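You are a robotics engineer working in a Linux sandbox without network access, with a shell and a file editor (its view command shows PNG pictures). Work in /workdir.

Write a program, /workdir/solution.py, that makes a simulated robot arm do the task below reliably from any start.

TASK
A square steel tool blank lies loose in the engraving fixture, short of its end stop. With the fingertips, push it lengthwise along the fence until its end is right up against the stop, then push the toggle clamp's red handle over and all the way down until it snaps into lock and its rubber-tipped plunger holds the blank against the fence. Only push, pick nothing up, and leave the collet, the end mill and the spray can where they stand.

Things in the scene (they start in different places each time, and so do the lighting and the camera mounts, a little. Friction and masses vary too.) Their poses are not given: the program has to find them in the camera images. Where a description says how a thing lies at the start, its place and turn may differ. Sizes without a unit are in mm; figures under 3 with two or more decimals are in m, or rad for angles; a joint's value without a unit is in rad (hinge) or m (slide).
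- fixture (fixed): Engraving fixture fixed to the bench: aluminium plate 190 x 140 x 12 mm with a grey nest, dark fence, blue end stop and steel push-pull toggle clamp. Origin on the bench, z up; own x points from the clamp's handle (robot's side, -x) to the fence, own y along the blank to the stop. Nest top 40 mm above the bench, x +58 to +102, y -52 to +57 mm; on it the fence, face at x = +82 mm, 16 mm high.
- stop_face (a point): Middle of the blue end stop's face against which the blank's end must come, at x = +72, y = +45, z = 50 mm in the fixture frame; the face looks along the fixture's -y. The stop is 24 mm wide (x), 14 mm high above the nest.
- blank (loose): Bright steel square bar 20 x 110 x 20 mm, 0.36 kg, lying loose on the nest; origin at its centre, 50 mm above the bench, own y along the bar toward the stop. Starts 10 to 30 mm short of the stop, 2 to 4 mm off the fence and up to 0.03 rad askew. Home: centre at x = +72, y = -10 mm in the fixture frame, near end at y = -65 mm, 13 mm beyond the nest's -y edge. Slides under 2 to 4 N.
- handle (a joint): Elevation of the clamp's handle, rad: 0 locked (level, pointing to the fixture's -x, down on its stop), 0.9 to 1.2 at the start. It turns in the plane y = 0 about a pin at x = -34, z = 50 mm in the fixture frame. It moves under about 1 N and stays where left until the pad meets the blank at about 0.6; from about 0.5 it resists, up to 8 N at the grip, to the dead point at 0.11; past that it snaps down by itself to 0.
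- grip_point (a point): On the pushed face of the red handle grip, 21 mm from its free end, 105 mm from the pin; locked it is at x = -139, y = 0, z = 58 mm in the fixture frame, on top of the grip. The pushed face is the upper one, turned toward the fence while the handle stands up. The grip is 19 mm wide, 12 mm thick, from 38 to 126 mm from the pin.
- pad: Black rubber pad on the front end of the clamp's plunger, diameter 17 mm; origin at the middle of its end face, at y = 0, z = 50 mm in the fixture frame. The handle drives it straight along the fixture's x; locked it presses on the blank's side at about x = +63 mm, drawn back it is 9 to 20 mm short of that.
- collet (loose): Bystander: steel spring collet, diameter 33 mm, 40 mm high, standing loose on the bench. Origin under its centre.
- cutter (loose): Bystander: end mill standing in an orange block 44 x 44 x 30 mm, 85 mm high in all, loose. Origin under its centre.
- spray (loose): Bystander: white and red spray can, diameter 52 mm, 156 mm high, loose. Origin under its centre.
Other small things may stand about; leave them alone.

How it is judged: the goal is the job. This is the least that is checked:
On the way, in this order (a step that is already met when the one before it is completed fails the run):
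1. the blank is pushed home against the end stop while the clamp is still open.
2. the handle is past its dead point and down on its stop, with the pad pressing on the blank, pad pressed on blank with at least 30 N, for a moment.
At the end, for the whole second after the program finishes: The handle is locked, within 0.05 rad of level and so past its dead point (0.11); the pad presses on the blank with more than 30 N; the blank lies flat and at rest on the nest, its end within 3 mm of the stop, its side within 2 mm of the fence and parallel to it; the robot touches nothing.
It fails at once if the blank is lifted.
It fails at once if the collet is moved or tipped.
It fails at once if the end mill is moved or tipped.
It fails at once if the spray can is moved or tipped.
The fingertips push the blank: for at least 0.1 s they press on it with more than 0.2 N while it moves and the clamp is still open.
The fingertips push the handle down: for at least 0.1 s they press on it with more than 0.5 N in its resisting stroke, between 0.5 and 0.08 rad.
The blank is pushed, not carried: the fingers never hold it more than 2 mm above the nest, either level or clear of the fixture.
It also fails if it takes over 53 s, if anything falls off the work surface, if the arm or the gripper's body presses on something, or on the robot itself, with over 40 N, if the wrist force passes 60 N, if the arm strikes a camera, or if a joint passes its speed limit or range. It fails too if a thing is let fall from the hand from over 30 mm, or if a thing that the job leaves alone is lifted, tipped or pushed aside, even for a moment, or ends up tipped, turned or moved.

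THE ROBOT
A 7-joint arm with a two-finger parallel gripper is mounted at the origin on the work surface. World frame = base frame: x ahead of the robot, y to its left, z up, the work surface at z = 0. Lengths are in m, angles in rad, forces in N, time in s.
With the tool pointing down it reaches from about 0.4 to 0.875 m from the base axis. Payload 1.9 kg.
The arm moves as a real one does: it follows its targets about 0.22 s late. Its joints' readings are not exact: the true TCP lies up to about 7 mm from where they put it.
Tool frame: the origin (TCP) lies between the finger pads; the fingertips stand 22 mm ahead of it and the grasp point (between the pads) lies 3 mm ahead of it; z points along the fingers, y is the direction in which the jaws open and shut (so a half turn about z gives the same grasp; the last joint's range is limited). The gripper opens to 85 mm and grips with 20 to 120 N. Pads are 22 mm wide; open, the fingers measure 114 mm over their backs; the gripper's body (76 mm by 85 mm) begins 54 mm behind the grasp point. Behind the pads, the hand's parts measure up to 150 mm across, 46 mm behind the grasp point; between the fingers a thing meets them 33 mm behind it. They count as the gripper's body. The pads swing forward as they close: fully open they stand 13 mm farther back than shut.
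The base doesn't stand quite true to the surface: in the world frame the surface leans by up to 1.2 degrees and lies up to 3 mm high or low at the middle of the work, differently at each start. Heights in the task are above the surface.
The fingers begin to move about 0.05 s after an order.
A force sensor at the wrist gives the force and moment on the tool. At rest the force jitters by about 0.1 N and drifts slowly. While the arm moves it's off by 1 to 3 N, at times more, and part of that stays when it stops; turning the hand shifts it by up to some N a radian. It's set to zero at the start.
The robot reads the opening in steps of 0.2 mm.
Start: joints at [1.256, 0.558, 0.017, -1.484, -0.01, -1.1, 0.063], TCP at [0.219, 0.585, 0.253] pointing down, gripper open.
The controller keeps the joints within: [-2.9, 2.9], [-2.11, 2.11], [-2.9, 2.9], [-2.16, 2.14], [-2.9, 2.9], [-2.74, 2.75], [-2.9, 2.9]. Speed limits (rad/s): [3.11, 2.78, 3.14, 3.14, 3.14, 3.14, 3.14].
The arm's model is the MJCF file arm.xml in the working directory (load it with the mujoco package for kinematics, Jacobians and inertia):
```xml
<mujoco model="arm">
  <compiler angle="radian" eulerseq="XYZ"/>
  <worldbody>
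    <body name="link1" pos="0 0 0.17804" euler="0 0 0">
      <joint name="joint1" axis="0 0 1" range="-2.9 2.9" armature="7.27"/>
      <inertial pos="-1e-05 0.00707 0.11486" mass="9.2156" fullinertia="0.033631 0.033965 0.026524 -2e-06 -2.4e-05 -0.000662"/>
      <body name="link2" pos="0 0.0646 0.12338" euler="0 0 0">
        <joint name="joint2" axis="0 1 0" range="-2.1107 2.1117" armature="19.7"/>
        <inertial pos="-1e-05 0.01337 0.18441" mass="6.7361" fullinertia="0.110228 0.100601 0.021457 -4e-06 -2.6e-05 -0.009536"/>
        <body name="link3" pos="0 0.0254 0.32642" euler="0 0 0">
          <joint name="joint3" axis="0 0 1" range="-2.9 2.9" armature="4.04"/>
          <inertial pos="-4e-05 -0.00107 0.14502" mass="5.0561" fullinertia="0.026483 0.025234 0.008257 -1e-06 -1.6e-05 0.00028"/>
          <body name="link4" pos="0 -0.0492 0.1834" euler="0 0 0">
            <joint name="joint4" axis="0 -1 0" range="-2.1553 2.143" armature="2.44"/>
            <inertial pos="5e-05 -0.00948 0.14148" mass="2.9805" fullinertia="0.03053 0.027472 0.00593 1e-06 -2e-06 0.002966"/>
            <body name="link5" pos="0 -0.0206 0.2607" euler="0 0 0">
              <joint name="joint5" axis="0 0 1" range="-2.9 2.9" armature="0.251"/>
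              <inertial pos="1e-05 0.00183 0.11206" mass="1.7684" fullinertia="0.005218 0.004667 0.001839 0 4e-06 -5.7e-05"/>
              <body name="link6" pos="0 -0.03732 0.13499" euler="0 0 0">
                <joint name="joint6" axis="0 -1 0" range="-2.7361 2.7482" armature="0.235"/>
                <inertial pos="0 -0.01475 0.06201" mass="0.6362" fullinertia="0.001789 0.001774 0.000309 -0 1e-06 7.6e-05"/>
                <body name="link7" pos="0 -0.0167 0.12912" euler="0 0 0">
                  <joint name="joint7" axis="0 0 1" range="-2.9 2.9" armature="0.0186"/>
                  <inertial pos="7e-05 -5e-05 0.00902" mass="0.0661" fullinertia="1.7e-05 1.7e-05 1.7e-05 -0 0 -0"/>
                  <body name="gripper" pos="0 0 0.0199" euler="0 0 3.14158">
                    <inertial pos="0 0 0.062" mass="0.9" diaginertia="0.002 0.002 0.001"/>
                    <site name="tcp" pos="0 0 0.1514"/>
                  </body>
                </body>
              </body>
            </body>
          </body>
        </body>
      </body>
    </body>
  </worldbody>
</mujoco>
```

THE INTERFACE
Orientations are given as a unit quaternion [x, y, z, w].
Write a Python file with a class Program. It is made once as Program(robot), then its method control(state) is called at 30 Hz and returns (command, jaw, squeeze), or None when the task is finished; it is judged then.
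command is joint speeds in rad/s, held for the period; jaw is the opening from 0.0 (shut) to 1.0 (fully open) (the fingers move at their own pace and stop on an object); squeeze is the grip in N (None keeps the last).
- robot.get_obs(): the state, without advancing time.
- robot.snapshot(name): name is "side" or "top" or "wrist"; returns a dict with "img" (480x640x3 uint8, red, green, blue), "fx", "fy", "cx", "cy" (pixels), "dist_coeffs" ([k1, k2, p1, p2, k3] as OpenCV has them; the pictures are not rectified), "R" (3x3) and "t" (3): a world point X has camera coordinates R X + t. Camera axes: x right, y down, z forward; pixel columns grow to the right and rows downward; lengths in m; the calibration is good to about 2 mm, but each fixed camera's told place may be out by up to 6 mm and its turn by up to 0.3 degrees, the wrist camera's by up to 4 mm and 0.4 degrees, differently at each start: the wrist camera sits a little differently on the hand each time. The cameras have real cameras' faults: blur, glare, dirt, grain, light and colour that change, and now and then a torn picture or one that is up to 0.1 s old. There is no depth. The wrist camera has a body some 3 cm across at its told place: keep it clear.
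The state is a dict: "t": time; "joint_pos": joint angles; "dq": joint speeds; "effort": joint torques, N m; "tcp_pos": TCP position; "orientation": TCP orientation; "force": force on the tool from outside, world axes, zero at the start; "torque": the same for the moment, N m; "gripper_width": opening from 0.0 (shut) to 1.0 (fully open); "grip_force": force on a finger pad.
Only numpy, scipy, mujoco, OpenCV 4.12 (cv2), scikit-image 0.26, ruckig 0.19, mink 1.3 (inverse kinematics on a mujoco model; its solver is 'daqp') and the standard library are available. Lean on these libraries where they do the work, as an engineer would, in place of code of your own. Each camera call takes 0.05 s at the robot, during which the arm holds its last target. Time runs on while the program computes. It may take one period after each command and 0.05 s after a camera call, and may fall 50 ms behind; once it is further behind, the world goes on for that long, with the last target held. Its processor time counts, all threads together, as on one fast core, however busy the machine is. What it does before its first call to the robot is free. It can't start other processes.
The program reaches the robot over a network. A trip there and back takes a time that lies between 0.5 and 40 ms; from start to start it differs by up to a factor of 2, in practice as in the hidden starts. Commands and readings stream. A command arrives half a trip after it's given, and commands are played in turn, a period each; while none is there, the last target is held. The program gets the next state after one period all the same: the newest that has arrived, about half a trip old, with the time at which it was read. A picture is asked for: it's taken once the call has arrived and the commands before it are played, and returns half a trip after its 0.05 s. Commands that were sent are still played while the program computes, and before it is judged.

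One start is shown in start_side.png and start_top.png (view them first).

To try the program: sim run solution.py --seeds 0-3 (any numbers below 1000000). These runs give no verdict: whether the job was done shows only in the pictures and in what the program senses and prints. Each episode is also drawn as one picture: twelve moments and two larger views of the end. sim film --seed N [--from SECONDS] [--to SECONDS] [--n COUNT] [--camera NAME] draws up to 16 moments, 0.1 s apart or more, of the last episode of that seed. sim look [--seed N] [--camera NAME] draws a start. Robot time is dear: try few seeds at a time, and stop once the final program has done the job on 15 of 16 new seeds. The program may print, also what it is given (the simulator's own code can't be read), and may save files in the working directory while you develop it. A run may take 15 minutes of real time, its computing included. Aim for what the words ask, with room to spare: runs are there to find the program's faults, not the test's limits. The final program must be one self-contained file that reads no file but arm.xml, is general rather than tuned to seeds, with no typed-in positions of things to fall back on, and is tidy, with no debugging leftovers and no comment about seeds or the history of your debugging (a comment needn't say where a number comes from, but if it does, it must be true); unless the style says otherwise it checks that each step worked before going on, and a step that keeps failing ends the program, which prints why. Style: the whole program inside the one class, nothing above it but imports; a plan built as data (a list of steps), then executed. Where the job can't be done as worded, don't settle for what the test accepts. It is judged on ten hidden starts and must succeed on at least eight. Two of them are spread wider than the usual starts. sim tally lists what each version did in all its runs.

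View /workdir/start_side.png

View /workdir/start_top.png

```bash
cd /workdir; ls -la; sim --help; sim run --help; sim look --help; sim film --help; nproc; python -V
```

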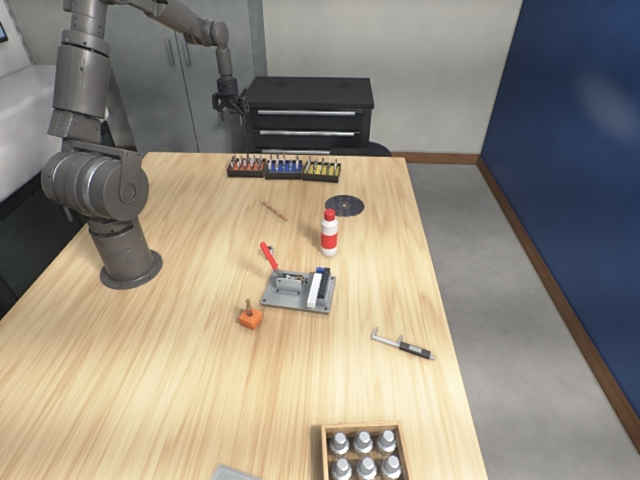

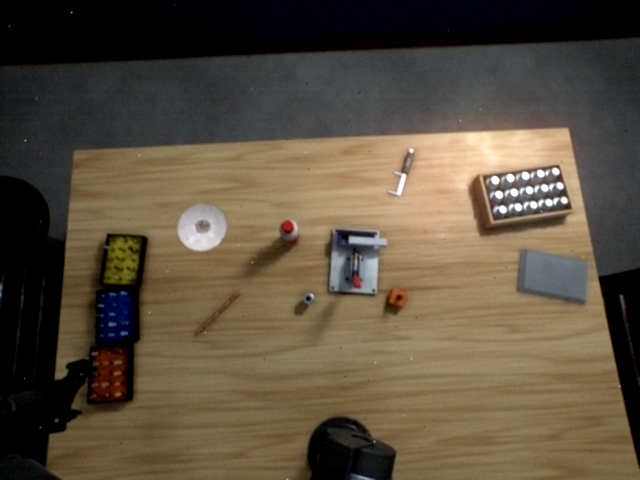

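```text
total 656
drwxr-xr-x  3 agent agent   4096 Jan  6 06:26 .
drwxr-xr-x 23 root  root    4096 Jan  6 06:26 ..
-rw-r--r--  1 agent agent   2421 Jan  1  1970 arm.xml
drwxr-xr-x  2 agent agent   4096 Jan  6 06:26 pics
-rw-r--r--  1 agent agent 323258 Jan  1  1970 start_side.png
-rw-r--r--  1 agent agent 328153 Jan  1  1970 start_top.png
usage: sim [-h] {run,look,film,tally} ...

positional arguments:
  {run,look,film,tally}

options:
  -h, --help            show this help message and exit
usage: sim run [-h] [--seeds SEEDS] [--film] program

positional arguments:
  program

options:
  -h, --help     show this help message and exit
  --seeds SEEDS
  --film
usage: sim look [-h] [--seed SEED] [--camera CAMERA]

options:
  -h, --help       show this help message and exit
  --seed SEED
  --camera CAMERA
usage: sim film [-h] [--seed SEED] [--from START] [--to STOP] [--n N]
                [--camera CAMERA]

options:
  -h, --help       show this help message and exit
  --seed SEED
  --from START
  --to STOP
  --n N
  --camera CAMERA
4
Python 3.13.15
```

```bash
cd /workdir; for s in 1 2 3 4 5 6; do sim look --seed $s --camera top; sim look --seed $s --camera side; done; sim look --seed 1 --camera wrist; ls pics; sim tally
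```

```text
picture: /workdir/pics/look_1.png
picture: /workdir/pics/look_2.png
picture: /workdir/pics/look_3.png
picture: /workdir/pics/look_4.png
picture: /workdir/pics/look_5.png
picture: /workdir/pics/look_6.png
picture: /workdir/pics/look_7.png
picture: /workdir/pics/look_8.png
picture: /workdir/pics/look_9.png
picture: /workdir/pics/look_10.png
picture: /workdir/pics/look_11.png
picture: /workdir/pics/look_12.png
picture: /workdir/pics/look_13.png
look_1.png
look_10.png
look_11.png
look_12.png
look_13.png
look_2.png
look_3.png
look_4.png
look_5.png
look_6.png
look_7.png
look_8.png
look_9.png
no runs yet
```

```bash
cd /workdir; python -c "
import cv2,numpy as np
im=[cv2.imread(f'pics/look_{i}.png') for i in range(1,14)]
print([i.shape for i in im])
cv2.imwrite('a.png',np.vstack([np.hstack(im[0:6:2]),np.hstack(im[6:12:2])]))
cv2.imwrite('b.png',np.vstack([np.hstack(im[1:6:2]),np.hstack(im[7:12:2])]))
"
```

View /workdir/a.png

View /workdir/b.png

View /workdir/pics/look_13.png

```text
[(480, 640, 3), (480, 640, 3), (480, 640, 3), (480, 640, 3), (480, 640, 3), (480, 640, 3), (480, 640, 3), (480, 640, 3), (480, 640, 3), (480, 640, 3), (480, 640, 3), (480, 640, 3), (480, 640, 3)]
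```

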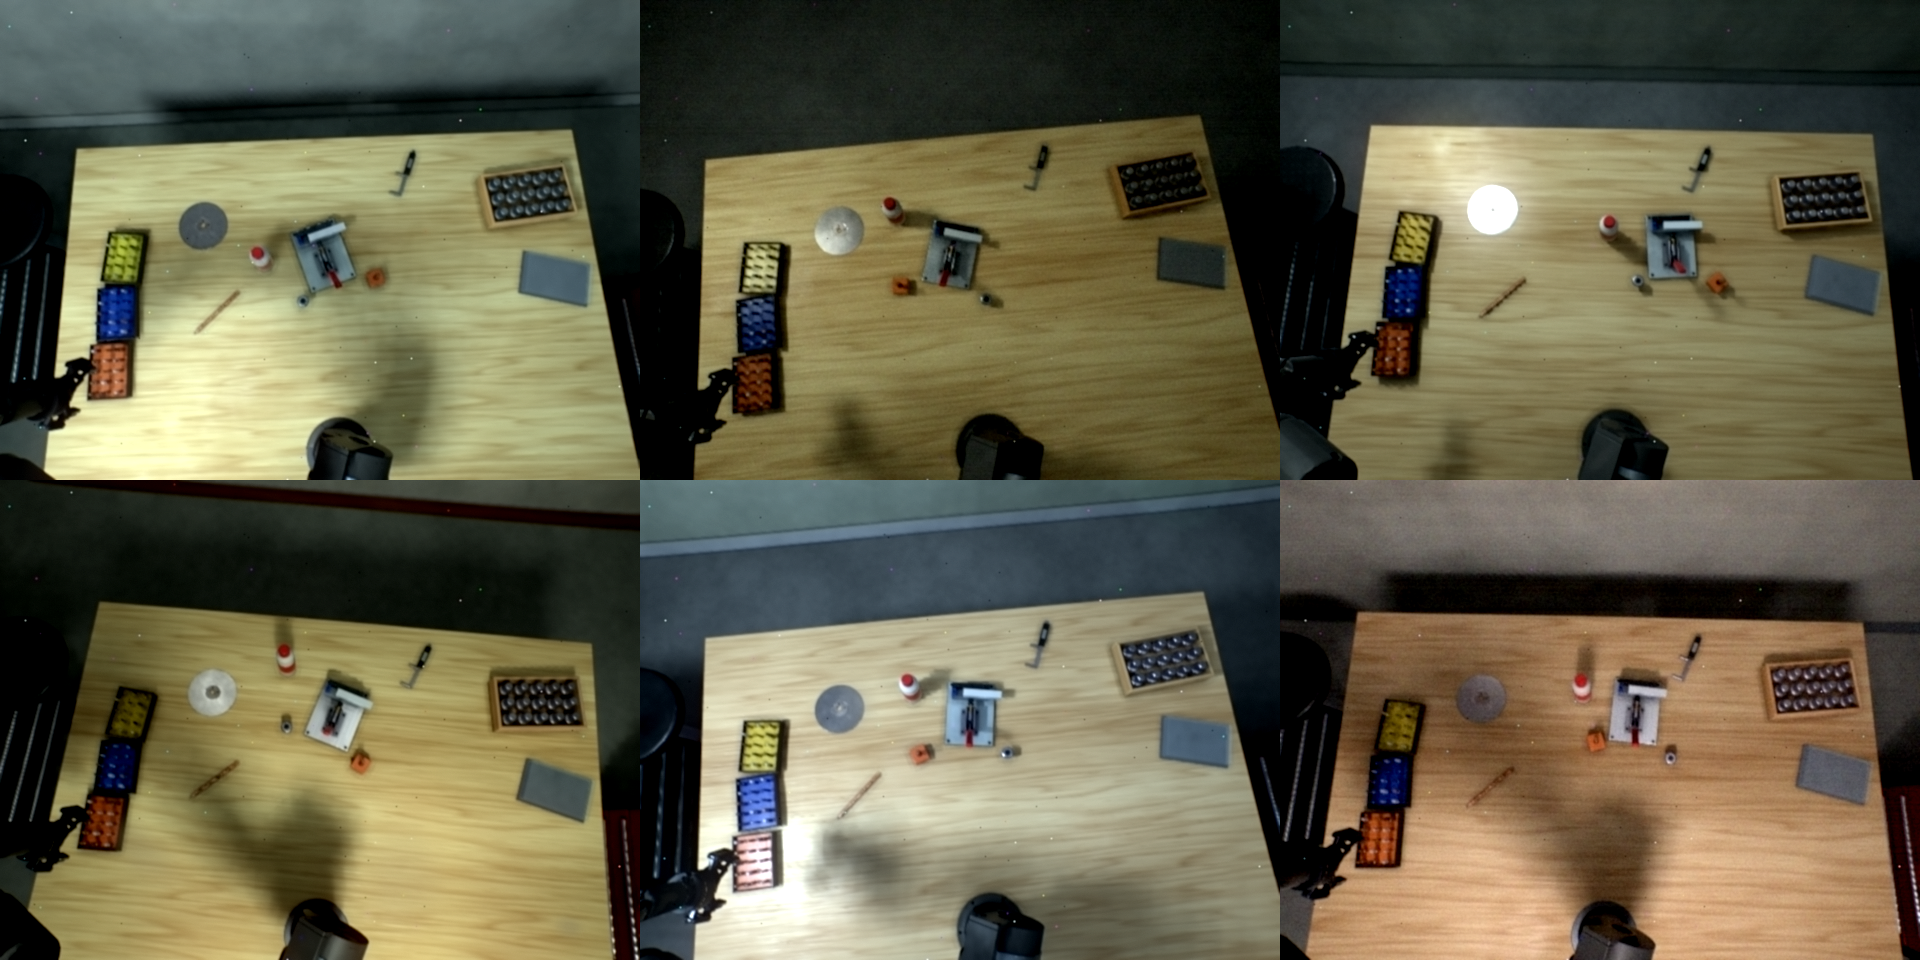

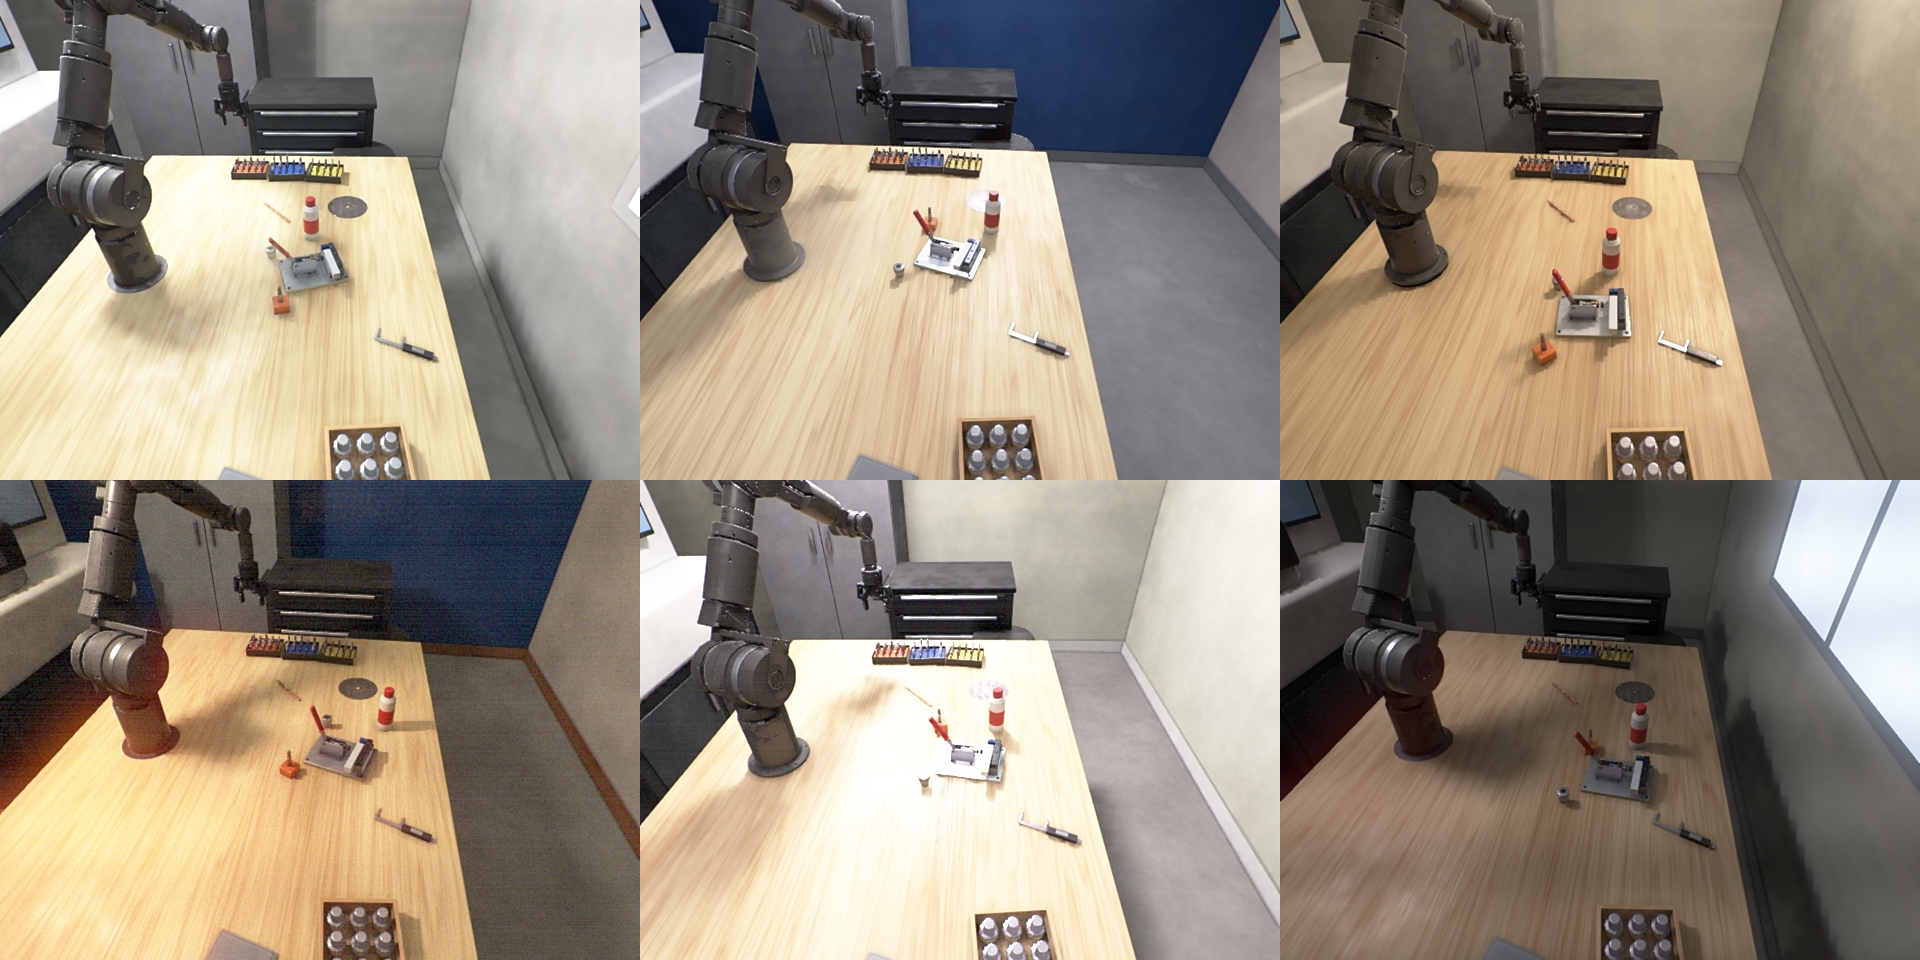

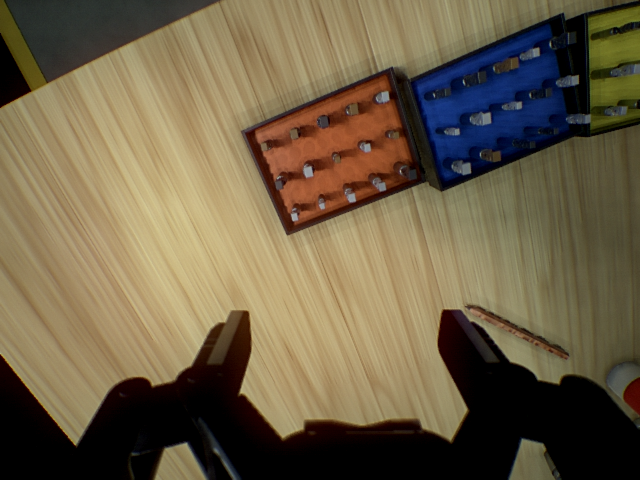

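```bash
cd /workdir; mkdir -p dev data; cat > dev/probe0.py <<'E'
import numpy as np, pickle
class Program:
    def __init__(s, robot): s.r=robot
    def control(s, st):
        np.set_printoptions(precision=4,suppress=True)
        from scipy.spatial.transform import Rotation as Ro
        print(st)
        d={}
        for n in ['top','side','wrist']:
            c=s.r.snapshot(n); d[n]=c
            print(n,{k:v for k,v in c.items() if k!='img'}); R=np.array(c['R']);p=-R.T@np.array(c['t']);print('pos',p)
        T=Ro.from_quat(st['orientation']).as_matrix()
        print(T,'\n',T.T@(p-st['tcp_pos']),'\n',T.T@R.T)
        pickle.dump(d,open('data/p0.pkl','wb'))
        return None
E
sim run dev/probe0.py --seeds 0; ls data
```

```text
seed 0: ran (1.45 s)
  peaks (forces smoothed over 0.04 s; joint_speed as a share of its limit): {'wrist_N': 0.03, 'joint_speed': 0.0}
  printed:
    {'t': 0.0, 'joint_pos': array([ 1.2562,  0.5589,  0.0174, -1.4848, -0.0102, -1.0996,  0.0626]), 'dq': array([-0.0019, -0.0007, -0.0016, -0.0001,  0.0006,  0.0027,  0.0003]), 'effort': array([ -0.1219, -51.2304,  -2.5582,  19.4939,  -0.7225,  -0.0537,
             0.0261]), 'tcp_pos': array([0.2187, 0.5852, 0.2524]), 'orientation': array([ 0.8216,  0.57  , -0.0007,  0.0005]), 'force': array([0., 0., 0.]), 'torque': array([-0.0038, -0.0025, -0.0058]), 'grip_force': 0.0, 'gripper_width': 0.9992622950819672}
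    top {'fx': 425.88, 'fy': 425.88, 'cx': 319.5, 'cy': 239.5, 'dist_coeffs': array([-0.05,  0.06,  0.  ,  0.  ,  0.  ]), 'R': array([[-0.0248, -0.9996, -0.0133],
           [-0.9761,  0.0271, -0.2155],
           [ 0.2158,  0.0077, -0.9764]]), 't': array([0.0388, 0.5792, 1.1303])}
    pos [0.3224 0.0144 1.229 ]
    side {'fx': 392.58, 'fy': 392.03, 'cx': 317.79, 'cy': 239.69, 'dist_coeffs': array([-0.0553,  0.0612, -0.0003,  0.0012, -0.0208]), 'R': array([[ 0.9969,  0.0779,  0.0075],
           [ 0.0532, -0.6048, -0.7946],
           [-0.0574,  0.7926, -0.607 ]]), 't': array([-0.5713,  0.0754,  1.2187])}
    pos [ 0.6355 -0.8758  0.804 ]
    wrist {'fx': 333.73333333333335, 'fy': 338.46666666666664, 'cx': 319.5, 'cy': 239.5, 'dist_coeffs': array([-0.0428, -0.001 ,  0.    ,  0.    ,  0.    ]), 'R': array([[ 0.9362, -0.3516, -0.0002],
           [-0.3322, -0.8847,  0.3272],
           [-0.1152, -0.3062, -0.945 ]]), 't': array([0.0142, 0.5492, 0.5841])}
    pos [0.2364 0.6697 0.3723]
    [[ 0.3502  0.9367 -0.0006]
     [ 0.9367 -0.3502 -0.0015]
     [-0.0016 -0.     -1.    ]] 
     [ 0.0852 -0.0131 -0.12  ] 
     [[-0.0015 -0.9455 -0.3256]
     [ 1.     -0.0013 -0.0006]
     [ 0.0001 -0.3256  0.9455]]
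1 run
p0.pkl
```

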